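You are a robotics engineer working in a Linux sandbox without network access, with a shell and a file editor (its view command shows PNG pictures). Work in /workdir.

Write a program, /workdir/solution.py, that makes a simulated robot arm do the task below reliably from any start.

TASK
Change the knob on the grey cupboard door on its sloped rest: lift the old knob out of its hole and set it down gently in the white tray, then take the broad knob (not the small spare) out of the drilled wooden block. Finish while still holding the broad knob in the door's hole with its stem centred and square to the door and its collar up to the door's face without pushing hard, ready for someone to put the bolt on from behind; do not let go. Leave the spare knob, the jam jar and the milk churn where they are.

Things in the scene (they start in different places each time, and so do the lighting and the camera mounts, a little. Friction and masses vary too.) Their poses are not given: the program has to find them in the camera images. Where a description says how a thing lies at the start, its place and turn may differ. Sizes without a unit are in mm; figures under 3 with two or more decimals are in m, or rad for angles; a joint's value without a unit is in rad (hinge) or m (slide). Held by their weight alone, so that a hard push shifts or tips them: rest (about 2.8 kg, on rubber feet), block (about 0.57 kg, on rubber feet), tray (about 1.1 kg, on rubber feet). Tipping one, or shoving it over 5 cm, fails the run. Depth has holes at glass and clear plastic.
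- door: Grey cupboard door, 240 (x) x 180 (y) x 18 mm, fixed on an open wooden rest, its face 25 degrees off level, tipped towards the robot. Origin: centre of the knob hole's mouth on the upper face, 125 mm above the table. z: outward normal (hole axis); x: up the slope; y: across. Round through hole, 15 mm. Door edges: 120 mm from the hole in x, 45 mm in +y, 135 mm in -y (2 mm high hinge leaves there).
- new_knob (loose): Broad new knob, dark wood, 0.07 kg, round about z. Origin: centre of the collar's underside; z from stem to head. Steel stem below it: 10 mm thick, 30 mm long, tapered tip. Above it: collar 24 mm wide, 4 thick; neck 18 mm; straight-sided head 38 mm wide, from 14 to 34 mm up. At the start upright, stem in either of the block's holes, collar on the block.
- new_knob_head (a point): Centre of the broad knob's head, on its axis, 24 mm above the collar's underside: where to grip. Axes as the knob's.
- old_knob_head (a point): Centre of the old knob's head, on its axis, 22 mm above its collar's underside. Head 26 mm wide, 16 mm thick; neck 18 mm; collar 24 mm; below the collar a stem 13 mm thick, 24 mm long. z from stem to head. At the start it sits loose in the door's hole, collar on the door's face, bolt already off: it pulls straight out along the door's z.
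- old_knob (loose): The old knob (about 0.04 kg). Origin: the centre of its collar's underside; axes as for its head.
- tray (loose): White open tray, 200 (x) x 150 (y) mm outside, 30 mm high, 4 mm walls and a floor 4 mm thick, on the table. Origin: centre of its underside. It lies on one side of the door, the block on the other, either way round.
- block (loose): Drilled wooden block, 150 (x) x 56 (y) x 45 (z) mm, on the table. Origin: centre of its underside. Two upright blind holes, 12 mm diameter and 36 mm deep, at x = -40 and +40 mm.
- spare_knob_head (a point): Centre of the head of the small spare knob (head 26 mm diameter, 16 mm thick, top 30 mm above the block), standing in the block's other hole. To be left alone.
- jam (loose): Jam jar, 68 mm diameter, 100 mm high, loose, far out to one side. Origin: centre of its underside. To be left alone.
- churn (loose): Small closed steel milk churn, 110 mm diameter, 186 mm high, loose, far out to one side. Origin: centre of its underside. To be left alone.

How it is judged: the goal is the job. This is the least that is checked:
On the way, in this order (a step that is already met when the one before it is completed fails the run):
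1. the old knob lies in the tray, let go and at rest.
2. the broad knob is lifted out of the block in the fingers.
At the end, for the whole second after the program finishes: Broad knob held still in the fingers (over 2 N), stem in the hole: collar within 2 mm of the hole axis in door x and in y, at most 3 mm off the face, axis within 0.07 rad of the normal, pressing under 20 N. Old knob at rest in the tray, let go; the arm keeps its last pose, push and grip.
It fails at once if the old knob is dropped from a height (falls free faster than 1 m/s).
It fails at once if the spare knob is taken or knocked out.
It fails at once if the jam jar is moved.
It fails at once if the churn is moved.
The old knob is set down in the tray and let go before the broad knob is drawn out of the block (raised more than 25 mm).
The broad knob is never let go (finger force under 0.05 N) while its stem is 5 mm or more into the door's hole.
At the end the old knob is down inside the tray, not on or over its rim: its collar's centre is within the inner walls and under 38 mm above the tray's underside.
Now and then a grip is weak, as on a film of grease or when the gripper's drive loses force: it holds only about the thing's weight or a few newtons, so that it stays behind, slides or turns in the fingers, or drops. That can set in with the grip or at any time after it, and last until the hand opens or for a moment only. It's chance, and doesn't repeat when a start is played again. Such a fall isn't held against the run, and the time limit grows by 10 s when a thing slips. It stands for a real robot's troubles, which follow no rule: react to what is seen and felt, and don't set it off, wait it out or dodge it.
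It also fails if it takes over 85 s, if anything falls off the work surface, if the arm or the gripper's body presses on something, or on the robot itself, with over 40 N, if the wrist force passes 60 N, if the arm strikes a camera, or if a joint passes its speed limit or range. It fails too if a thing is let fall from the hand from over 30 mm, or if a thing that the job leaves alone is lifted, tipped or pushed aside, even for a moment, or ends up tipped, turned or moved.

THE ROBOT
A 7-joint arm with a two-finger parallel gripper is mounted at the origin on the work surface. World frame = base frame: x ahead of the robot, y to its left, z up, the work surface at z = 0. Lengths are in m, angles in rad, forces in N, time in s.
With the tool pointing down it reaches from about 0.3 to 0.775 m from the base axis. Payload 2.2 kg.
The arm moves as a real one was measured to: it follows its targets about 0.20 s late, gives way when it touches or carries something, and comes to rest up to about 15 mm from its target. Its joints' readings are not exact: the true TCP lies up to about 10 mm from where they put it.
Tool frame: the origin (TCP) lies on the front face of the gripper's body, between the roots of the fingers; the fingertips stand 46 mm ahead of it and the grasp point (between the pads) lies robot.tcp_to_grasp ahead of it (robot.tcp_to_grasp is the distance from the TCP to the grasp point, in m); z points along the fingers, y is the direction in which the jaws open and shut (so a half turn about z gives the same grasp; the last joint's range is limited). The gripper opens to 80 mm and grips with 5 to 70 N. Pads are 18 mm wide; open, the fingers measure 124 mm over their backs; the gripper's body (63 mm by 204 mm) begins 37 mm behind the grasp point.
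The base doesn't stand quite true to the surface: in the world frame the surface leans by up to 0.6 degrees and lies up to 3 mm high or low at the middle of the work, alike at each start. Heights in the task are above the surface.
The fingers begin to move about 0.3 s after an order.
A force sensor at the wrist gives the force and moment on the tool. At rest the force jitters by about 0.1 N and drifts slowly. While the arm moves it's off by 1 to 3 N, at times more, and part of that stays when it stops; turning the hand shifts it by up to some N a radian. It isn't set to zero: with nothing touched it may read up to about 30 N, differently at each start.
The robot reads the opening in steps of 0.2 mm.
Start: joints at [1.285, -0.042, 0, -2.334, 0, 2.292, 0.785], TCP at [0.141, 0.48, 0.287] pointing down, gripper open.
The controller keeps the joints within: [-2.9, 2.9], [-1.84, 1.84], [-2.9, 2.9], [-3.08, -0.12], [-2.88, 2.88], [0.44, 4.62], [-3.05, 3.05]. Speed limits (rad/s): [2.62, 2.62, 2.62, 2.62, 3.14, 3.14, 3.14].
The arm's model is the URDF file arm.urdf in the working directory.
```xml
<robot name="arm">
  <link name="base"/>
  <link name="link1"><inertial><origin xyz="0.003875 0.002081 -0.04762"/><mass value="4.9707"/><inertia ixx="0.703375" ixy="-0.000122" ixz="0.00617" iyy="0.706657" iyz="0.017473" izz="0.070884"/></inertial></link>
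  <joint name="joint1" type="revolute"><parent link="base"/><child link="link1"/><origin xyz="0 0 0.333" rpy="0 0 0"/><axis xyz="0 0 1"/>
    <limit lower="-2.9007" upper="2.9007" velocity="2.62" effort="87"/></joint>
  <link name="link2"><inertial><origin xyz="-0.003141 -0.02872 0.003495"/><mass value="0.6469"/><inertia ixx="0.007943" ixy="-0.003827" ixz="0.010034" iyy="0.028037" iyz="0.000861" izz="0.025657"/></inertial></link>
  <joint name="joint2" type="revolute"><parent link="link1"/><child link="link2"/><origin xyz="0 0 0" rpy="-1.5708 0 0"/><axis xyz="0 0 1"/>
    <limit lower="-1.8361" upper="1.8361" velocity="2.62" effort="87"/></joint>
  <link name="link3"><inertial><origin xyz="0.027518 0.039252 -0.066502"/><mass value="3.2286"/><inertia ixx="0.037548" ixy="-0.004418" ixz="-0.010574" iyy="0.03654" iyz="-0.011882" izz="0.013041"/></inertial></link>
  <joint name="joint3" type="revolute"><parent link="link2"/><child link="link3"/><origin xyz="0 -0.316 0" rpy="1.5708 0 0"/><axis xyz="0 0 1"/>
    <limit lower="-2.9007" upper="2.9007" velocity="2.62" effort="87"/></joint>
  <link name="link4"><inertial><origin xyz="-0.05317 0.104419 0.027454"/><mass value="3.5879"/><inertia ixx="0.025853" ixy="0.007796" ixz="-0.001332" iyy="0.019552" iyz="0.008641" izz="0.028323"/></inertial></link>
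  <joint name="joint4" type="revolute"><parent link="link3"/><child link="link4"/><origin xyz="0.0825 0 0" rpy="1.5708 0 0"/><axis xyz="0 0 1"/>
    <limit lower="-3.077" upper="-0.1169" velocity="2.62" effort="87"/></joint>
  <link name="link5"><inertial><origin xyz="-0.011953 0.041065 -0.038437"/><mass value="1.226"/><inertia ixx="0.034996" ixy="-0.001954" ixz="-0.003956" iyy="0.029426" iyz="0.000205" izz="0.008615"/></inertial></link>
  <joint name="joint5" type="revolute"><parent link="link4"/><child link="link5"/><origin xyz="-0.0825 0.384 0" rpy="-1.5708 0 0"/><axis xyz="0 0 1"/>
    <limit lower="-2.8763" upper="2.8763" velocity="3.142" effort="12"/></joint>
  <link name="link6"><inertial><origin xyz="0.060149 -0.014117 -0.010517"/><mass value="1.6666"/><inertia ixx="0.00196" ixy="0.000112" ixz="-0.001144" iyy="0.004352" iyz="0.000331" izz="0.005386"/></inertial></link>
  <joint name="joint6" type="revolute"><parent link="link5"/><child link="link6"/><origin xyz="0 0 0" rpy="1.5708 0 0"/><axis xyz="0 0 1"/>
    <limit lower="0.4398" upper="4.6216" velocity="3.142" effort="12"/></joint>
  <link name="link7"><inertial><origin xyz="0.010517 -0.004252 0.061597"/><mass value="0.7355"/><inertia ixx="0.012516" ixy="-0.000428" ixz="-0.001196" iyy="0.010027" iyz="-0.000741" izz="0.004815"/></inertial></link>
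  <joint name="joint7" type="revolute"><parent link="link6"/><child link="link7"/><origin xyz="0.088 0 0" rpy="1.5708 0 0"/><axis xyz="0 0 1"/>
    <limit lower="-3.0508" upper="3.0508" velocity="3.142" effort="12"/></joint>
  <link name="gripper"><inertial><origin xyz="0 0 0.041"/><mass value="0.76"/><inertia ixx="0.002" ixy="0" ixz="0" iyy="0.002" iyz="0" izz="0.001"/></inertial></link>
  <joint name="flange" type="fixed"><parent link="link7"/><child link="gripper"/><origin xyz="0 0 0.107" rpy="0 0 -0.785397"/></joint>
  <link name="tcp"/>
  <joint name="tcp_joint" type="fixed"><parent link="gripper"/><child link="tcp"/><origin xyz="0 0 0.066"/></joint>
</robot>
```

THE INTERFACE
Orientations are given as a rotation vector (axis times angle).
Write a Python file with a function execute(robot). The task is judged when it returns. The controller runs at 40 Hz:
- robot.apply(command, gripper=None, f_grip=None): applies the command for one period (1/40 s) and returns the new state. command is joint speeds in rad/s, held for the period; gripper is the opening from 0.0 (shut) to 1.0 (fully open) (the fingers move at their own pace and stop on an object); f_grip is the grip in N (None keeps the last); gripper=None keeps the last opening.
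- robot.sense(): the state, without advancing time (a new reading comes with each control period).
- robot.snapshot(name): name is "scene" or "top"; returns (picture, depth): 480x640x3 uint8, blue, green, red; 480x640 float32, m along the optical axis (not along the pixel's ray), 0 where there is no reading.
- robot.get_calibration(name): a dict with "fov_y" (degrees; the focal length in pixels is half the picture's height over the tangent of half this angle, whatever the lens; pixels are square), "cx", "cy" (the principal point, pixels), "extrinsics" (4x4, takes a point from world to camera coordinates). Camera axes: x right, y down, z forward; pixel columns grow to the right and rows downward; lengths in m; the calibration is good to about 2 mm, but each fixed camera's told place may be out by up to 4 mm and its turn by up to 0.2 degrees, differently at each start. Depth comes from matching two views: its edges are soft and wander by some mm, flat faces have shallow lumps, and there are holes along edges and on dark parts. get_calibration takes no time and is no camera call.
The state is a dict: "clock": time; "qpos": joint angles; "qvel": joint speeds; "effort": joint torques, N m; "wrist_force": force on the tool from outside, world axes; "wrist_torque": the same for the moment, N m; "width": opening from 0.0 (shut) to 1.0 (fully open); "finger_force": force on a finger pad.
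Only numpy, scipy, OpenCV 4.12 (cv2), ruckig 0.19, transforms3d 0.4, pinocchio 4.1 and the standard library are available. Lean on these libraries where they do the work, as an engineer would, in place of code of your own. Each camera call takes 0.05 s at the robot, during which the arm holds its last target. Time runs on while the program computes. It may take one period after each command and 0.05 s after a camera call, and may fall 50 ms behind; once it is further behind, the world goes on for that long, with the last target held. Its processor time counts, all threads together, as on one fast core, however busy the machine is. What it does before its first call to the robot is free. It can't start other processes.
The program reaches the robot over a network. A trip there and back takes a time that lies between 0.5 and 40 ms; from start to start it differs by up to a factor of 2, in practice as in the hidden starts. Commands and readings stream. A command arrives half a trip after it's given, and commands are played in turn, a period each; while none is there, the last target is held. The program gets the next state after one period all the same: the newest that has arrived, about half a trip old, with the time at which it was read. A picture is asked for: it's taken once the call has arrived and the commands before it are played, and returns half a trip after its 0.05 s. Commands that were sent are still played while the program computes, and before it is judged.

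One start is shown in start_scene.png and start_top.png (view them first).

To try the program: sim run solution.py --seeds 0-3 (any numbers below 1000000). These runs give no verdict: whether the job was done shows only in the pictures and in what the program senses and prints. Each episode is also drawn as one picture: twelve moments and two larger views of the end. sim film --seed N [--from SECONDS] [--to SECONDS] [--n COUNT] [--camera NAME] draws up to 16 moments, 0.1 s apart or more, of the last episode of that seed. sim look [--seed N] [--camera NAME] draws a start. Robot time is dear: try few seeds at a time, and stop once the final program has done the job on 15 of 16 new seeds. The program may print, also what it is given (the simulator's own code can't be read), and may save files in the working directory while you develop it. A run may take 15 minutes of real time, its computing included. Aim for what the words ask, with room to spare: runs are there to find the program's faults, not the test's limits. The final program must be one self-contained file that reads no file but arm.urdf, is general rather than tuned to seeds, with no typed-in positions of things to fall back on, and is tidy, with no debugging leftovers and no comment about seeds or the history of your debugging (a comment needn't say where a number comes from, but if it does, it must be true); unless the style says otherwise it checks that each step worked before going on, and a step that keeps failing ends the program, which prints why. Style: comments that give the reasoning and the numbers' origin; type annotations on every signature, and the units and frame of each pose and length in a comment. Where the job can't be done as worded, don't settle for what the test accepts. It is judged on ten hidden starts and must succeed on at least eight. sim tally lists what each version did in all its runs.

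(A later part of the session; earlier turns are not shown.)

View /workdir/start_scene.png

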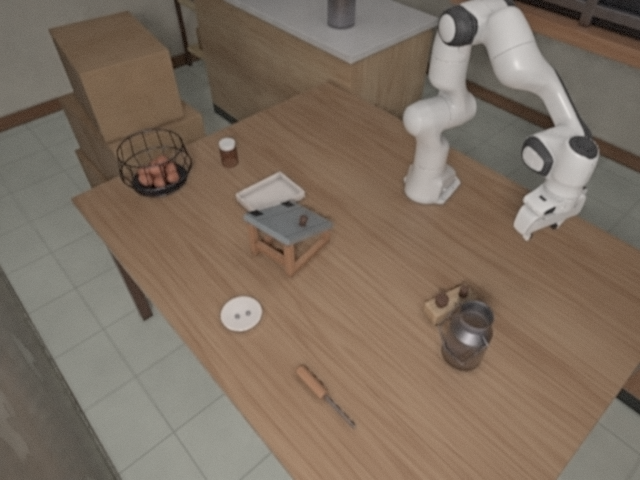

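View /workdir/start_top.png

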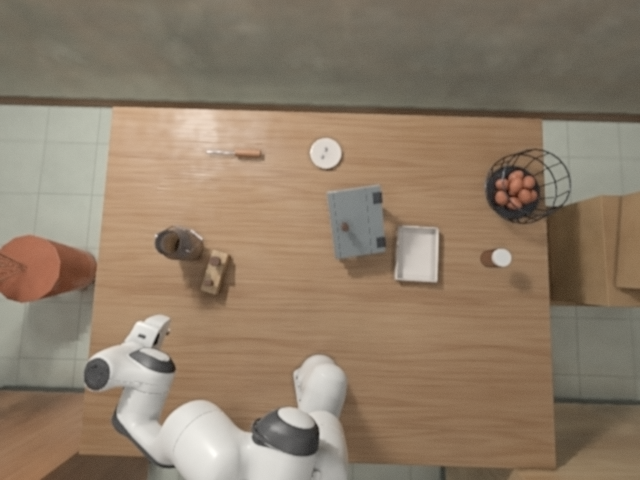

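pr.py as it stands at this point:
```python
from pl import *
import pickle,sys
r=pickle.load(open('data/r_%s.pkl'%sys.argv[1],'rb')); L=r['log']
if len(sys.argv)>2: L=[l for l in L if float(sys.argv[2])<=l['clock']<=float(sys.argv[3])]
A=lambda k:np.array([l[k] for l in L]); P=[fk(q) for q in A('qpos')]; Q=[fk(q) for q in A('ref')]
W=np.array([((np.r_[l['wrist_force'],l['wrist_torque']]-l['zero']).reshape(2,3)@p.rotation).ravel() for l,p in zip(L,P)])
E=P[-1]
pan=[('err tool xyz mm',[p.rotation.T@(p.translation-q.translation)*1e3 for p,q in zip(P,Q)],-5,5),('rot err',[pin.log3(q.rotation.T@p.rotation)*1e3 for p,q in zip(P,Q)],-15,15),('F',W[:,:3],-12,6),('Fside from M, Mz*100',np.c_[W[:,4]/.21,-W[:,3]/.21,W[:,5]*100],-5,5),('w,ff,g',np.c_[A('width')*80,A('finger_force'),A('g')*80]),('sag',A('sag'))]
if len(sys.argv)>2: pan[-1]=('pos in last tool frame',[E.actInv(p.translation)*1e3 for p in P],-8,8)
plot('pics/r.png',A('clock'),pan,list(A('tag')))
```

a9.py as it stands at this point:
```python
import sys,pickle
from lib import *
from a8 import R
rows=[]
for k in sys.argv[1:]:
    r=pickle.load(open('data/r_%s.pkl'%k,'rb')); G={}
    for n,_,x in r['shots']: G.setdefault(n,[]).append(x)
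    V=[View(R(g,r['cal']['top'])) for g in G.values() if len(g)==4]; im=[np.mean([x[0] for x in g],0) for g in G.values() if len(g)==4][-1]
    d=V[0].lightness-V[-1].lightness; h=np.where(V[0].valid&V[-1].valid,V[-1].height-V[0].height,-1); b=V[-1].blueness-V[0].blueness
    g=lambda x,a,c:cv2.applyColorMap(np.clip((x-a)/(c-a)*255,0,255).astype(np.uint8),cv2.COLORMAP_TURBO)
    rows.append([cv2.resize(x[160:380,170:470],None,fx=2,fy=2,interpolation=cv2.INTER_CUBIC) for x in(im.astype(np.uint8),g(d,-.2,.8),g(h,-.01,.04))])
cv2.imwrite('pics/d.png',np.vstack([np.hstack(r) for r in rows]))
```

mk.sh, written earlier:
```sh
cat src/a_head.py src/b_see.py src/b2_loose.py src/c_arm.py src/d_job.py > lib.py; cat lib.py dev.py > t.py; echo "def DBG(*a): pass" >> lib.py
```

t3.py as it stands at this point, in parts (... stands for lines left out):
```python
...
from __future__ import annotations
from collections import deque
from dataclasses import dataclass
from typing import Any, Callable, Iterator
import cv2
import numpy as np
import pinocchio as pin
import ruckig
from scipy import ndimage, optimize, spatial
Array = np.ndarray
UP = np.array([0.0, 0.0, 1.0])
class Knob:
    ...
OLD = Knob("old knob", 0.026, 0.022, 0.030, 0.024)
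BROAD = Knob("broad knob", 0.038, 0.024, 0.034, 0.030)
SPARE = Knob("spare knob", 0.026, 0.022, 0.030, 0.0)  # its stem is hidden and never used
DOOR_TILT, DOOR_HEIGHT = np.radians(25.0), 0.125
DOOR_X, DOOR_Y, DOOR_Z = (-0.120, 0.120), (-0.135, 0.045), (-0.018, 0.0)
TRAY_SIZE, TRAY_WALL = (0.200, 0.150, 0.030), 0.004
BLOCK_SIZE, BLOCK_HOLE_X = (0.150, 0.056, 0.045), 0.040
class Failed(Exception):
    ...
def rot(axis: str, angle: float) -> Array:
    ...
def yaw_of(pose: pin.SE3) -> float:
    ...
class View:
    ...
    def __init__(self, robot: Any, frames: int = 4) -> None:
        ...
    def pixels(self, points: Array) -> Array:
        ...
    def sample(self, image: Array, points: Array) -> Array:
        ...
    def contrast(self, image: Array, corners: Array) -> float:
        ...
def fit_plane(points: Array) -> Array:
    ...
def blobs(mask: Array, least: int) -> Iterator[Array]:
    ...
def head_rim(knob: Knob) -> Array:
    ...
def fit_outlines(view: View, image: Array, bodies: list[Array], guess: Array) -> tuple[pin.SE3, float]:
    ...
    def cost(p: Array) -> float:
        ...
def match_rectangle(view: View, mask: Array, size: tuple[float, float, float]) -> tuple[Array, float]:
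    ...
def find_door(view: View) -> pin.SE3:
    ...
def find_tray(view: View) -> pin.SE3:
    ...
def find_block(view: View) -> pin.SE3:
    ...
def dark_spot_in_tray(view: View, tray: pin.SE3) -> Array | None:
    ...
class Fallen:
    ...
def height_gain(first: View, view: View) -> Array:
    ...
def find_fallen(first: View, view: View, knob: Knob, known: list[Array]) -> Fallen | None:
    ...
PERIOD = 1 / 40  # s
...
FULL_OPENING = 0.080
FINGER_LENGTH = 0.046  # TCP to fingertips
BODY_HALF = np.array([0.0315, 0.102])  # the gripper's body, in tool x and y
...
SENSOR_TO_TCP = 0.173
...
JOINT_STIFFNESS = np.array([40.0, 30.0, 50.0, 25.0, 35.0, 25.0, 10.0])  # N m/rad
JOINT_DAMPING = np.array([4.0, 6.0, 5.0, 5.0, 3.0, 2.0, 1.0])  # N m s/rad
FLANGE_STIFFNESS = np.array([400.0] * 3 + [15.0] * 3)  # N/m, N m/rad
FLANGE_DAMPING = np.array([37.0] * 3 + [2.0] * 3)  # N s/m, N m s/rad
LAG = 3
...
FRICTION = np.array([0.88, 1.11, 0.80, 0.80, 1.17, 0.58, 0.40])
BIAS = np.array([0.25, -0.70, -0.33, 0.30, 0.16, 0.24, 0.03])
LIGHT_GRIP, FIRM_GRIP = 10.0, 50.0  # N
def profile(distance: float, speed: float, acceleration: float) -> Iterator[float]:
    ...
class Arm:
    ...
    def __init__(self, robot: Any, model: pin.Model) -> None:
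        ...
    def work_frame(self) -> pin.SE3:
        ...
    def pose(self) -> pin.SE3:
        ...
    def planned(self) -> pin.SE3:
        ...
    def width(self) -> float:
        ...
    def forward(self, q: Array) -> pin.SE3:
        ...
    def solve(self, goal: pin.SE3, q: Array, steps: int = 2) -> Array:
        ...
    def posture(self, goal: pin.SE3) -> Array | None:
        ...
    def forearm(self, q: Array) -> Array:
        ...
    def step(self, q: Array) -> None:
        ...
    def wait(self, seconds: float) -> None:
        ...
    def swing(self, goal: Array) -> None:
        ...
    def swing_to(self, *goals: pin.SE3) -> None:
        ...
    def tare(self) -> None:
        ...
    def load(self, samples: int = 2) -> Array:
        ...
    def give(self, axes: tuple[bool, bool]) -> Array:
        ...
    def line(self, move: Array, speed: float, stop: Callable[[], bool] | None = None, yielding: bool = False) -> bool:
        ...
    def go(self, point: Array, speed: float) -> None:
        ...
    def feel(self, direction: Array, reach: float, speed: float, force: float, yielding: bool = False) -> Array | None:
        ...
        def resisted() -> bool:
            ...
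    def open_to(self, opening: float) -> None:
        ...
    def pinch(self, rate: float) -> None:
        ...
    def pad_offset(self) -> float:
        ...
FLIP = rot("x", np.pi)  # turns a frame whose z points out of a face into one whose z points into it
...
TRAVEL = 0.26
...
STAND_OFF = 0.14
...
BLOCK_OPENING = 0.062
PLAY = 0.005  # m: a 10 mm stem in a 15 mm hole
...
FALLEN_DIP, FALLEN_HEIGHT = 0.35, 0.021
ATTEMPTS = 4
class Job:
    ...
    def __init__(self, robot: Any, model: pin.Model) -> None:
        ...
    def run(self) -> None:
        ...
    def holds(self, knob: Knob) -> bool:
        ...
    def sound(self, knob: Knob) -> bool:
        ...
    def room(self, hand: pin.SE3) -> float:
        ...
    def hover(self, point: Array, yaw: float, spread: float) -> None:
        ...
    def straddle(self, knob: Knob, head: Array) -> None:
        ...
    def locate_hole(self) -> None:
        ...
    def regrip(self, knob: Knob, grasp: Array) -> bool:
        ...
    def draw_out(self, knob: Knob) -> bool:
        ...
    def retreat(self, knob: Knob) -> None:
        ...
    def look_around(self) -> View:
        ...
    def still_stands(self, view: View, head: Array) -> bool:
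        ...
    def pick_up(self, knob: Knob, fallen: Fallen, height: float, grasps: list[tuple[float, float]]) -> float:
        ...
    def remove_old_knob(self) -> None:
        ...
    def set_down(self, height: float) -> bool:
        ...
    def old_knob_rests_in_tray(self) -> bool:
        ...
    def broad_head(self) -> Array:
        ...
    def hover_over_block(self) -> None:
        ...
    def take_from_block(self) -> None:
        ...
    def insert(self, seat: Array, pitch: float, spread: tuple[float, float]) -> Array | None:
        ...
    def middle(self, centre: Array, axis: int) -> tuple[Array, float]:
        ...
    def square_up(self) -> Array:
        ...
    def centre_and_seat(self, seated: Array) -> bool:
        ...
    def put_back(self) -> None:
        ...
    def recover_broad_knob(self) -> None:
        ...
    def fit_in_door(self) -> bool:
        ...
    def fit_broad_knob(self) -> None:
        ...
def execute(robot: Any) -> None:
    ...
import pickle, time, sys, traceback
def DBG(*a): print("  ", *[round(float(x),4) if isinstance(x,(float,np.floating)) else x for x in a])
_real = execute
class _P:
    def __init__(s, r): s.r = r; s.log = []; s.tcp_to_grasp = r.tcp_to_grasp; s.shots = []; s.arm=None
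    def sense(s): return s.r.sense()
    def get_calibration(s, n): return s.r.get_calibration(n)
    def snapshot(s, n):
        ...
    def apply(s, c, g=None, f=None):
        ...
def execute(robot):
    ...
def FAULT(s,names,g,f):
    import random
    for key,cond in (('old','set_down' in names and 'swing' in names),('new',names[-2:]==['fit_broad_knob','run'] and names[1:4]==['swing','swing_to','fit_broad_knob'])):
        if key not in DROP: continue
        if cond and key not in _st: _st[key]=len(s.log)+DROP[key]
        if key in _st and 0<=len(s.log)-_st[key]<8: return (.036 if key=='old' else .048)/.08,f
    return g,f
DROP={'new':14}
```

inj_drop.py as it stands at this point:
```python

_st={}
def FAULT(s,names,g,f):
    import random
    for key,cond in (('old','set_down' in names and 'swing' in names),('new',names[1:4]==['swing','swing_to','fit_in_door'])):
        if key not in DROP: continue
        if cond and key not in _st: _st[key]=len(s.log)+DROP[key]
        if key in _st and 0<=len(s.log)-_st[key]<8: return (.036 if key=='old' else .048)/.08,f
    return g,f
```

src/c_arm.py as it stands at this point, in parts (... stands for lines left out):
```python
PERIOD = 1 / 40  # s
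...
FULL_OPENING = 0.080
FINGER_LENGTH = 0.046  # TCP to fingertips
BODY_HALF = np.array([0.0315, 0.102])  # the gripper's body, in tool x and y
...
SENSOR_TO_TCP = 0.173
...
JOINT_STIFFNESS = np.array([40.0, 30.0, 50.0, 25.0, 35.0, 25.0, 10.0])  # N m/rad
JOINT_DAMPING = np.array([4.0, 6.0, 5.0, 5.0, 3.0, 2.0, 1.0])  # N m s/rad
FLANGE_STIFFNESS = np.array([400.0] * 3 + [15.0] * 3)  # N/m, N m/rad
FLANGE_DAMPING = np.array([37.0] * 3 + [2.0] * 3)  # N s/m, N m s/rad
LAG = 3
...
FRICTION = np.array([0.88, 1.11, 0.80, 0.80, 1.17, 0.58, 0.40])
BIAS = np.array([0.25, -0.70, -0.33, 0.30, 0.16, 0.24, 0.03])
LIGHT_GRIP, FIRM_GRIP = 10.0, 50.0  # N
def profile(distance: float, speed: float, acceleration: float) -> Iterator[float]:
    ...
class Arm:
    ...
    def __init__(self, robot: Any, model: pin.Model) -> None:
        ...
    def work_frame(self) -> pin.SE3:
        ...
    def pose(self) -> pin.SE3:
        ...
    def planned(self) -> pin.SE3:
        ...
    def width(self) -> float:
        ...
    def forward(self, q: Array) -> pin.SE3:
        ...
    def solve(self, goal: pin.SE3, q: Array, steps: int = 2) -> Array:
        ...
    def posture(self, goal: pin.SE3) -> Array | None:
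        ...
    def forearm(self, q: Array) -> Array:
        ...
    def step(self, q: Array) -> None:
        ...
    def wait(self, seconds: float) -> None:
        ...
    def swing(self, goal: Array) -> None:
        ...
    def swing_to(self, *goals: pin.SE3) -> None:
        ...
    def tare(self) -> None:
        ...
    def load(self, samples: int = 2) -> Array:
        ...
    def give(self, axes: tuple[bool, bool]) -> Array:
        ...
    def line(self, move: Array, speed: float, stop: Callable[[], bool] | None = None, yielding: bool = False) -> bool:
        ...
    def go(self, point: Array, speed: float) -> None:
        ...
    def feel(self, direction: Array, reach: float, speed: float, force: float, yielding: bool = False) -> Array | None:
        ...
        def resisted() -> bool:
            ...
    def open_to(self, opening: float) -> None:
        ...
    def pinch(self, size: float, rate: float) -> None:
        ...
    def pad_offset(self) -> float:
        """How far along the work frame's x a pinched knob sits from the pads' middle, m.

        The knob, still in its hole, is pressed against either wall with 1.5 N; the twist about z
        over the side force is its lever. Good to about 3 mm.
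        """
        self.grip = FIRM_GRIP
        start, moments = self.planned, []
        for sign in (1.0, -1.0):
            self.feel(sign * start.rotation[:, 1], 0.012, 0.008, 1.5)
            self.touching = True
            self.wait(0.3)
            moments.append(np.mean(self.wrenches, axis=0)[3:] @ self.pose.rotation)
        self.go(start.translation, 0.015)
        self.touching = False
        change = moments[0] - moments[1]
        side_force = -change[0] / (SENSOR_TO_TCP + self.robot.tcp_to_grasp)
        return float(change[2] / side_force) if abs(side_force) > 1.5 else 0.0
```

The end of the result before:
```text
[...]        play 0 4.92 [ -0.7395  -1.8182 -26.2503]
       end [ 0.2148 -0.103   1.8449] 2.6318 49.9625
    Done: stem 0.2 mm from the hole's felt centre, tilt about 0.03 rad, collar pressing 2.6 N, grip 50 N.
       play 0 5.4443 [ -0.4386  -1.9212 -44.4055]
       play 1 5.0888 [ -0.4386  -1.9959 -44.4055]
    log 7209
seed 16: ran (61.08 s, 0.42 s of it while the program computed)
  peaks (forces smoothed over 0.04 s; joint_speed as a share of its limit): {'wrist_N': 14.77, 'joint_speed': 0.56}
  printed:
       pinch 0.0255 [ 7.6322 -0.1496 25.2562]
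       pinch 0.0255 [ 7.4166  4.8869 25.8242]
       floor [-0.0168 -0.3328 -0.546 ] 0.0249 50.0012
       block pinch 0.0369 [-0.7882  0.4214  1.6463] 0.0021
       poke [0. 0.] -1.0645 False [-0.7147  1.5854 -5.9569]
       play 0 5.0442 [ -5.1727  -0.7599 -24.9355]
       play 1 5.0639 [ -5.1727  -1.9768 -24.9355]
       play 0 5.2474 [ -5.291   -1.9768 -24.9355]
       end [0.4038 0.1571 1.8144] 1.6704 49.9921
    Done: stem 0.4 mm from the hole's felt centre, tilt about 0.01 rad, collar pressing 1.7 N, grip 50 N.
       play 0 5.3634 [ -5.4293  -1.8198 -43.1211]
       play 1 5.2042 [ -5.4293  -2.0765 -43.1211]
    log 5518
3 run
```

```bash
cd /workdir; sed -i 's/Good to about 3 mm\./Good to about 5 mm./' src/c_arm.py; sed -i "s/DBG('play', axis, \(.*\), self.mouth.actInv(centre) \* 1e3)/DBG('play', axis, \1, (centre - self.mouth.translation) @ self.door.rotation * 1e3)/" src/d_job.py; sh mk.sh
(cat t.py inj_drop.py; echo "DROP={'new':14}") > t3.py
cat > inj_tilt.py <<'E'

_po=Arm.pad_offset; _n=[]
def po(self):
    r=_po(self)
    if not _n:
        _n.append(1); self.open_to(.052); P=self.planned
        self.swing(self.solve(pin.SE3(P.rotation@rot('y',.10),P.translation),self.plan[-1],8)); self.pinch(.038,.018)
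    return r
Arm.pad_offset=po
E
cat t.py inj_tilt.py inj_depth.py > t4.py
cat > inj_weak.py <<'E'

_ap=_P.apply; _w={}
def FAULT(s,names,g,f):
    if 'fit_in_door' in names and 'on' not in _w: _w['on']=True
    if g>0: _w['on']=False if 'on' in _w else None; _w.pop('on') if _w['on'] is None else 0
    return g,(5. if _w.get('on') else f)
E
cat t.py inj_weak.py > t5.py
F='^ +(door|tray |block \[|room|brown|pinch|floor)'; sim run t3.py --seeds 12-14 | grep -v -E "$F";  sim run t4.py --seeds 17 | grep -v -E "$F"; sim run t5.py --seeds 18 | grep -v -E "$F"
```

```text
seed 12: ran (48.69 s, 0.42 s of it while the program computed)
  peaks (forces smoothed over 0.04 s; joint_speed as a share of its limit): {'wrist_N': 13.09, 'joint_speed': 0.55}
  printed:
       block pinch 0.0369 [1.5805 0.3396 1.4535] -0.0024
    The broad knob has been lost; looking for it.
       fallen [ 0.5503 -0.1461  0.    ] 4.6077 0.2162 0.032
       grasp 4.6077 0.5 [0.    0.008 0.02 ]
       grasp 4.6077 0.35 [0.    0.013 0.033]
       grasp 4.6077 0.65 [0.    0.008 0.005]
       grasp 4.6077 0.2 [0.    0.028 0.043]
    Stopped: there is no room to pick up the fallen broad knob.
    log 4081
seed 13: ran (47.77 s, 0.47 s of it while the program computed)
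  peaks (forces smoothed over 0.04 s; joint_speed as a share of its limit): {'wrist_N': 13.56, 'joint_speed': 0.55}
  printed:
       block pinch 0.0369 [-0.8459  0.6594  0.0023] -0.0002
    The broad knob has been lost; looking for it.
       fallen [ 0.5767 -0.0912  0.    ] 1.4661 0.2234 0.022
       grasp 1.4661 0.5 [0.    0.019 0.073]
       grasp 1.4661 0.35 [0.    0.029 0.083]
       grasp 1.4661 0.65 [0.    0.008 0.065]
       grasp 1.4661 0.2 [0.006 0.037 0.094]
    Stopped: there is no room to pick up the fallen broad knob.
    log 0587
seed 14: ran (90.58 s, 0.69 s of it while the program computed)
  peaks (forces smoothed over 0.04 s; joint_speed as a share of its limit): {'wrist_N': 14.54, 'joint_speed': 0.55}
  printed:
       block pinch 0.0369 [3.5523 0.0323 0.2486] 0.0059
    The broad knob has been lost; looking for it.
       fallen [0.5279 0.2457 0.    ] 1.4661 0.2876 0.0343
       grasp 1.4661 0.5 [0.    0.055 0.024]
       grasp 1.4661 0.35 [0.021 0.077 0.047]
       surface [0.533  0.2422 0.0162] [0.5329 0.2425 0.0275]
       picked 0.0369 36.232
       poke [0. 0.] 0.0 True [-0.3652 -0.1976 -0.0478]
       play 0 -0.594 [-0.2664  4.6411 18.1637]
       play 1 3.1779 [-0.6003  4.6411 18.1637]
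       play 0 -0.99 [-0.6003  7.947  18.1637]
    The broad knob is not square in the fingers; pressing it flat.
       square [ 0.1499 -0.3238 -4.355 ] 7.0
       play 0 2.4933 [-0.7409  6.5761 14.8351]
       play 1 4.5021 [-0.9112  6.5761 14.8351]
       play 0 2.5695 [-0.9112  6.6898 14.8351]
    The broad knob is not square in the fingers; pressing it flat.
       square [-0.2211 -0.1277 -6.1012] 6.999
       play 0 4.6902 [-1.5767  2.7244 13.3923]
       play 1 5.2487 [-0.9775  2.7244 13.3923]
       play 0 4.5992 [-0.9775  2.6512 13.3923]
       end [-0.362  -0.5733  1.6897] 2.8677 49.9998
    Done: stem 0.7 mm from the hole's felt centre, tilt about 0.04 rad, collar pressing 2.9 N, grip 50 N.
    log 7883
seed 12 drawn, picture: /workdir/pics/film_60_12.png
seed 13 drawn, picture: /workdir/pics/film_60_13.png
seed 14 drawn, picture: /workdir/pics/film_60_14.png
3 run
seed 17: ran (74.32 s, 0.45 s of it while the program computed)
  peaks (forces smoothed over 0.04 s; joint_speed as a share of its limit): {'wrist_N': 13.04, 'joint_speed': 0.55}
  printed:
       block pinch 0.0376 [ 0.5331 -0.3053 -3.7663] -0.0007
       poke [0. 0.] 28.3189 False [-0.4674  1.2816 -4.8047]
       poke [-4.  0.] 28.4409 False [-0.701   1.4102 -5.458 ]
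       poke [4. 0.] -0.3001 False [-0.7402  1.1086 -5.1532]
       play 0 3.3273 [-0.671  -7.1492 25.6999]
       play 1 5.1311 [ 0.3678 -7.1492 25.6999]
       play 0 3.7474 [ 0.3678 -7.1864 25.6999]
    The broad knob is not square in the fingers; pressing it flat.
       square [ 0.0139  0.2805 -8.8744] 6.9991
       play 0 5.1271 [ 0.2045 -4.1668 24.3527]
       play 1 5.0859 [ 0.7923 -4.1668 24.3527]
       play 0 5.1719 [ 0.7923 -4.1377 24.3527]
       end [0.1937 0.0162 1.6834] 2.5146 49.999
    Done: stem 0.2 mm from the hole's felt centre, tilt about 0.01 rad, collar pressing 2.5 N, grip 50 N.
       play 0 5.4846 [ 0.7761 -4.3285 42.6694]
       play 1 5.1962 [ 0.6529 -4.3285 42.6694]
    log 2325
seed 17 drawn, picture: /workdir/pics/film_61_17.png
1 run
seed 18: ran (81.78 s, 0.44 s of it while the program computed)
  peaks (forces smoothed over 0.04 s; joint_speed as a share of its limit): {'wrist_N': 13.28, 'joint_speed': 0.55}
  printed:
       block pinch 0.0377 [ 1.976 -0.717 -3.806] -0.0045
    The grip on the broad knob gave way; taking hold again.
    The grip on the broad knob gave way; taking hold again.
    The broad knob is not held well enough; taking it back to the block.
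       poke [0. 0.] 0.4137 False [-0.0873  2.0157 -4.202 ]
       block pinch 0.0369 [ 1.9247 -0.6541 -3.5095] -0.0043
       poke [0. 0.] -0.0252 False [-0.3618  0.8727 -3.1527]
       play 0 4.9614 [-0.3828 -4.0728 25.9748]
       play 1 5.1542 [ 0.4397 -4.0728 25.9748]
       play 0 5.2869 [ 0.4397 -3.9304 25.9748]
       end [0.2408 0.1763 1.8512] 0.9627 49.9816
    Done: stem 0.3 mm from the hole's felt centre, tilt about 0.00 rad, collar pressing 1.0 N, grip 50 N.
    log 0264
seed 18 drawn, picture: /workdir/pics/film_62_18.png
1 run
```

View /workdir/pics/film_60_14.png

```bash
cd /workdir; python pr.py 7883 55 92; cp pics/r.png pics/r1.png; python pr.py 0264 30 60; python a9.py 4081 0587 7883
```

View /workdir/pics/r1.png

View /workdir/pics/r.png

View /workdir/pics/d.png

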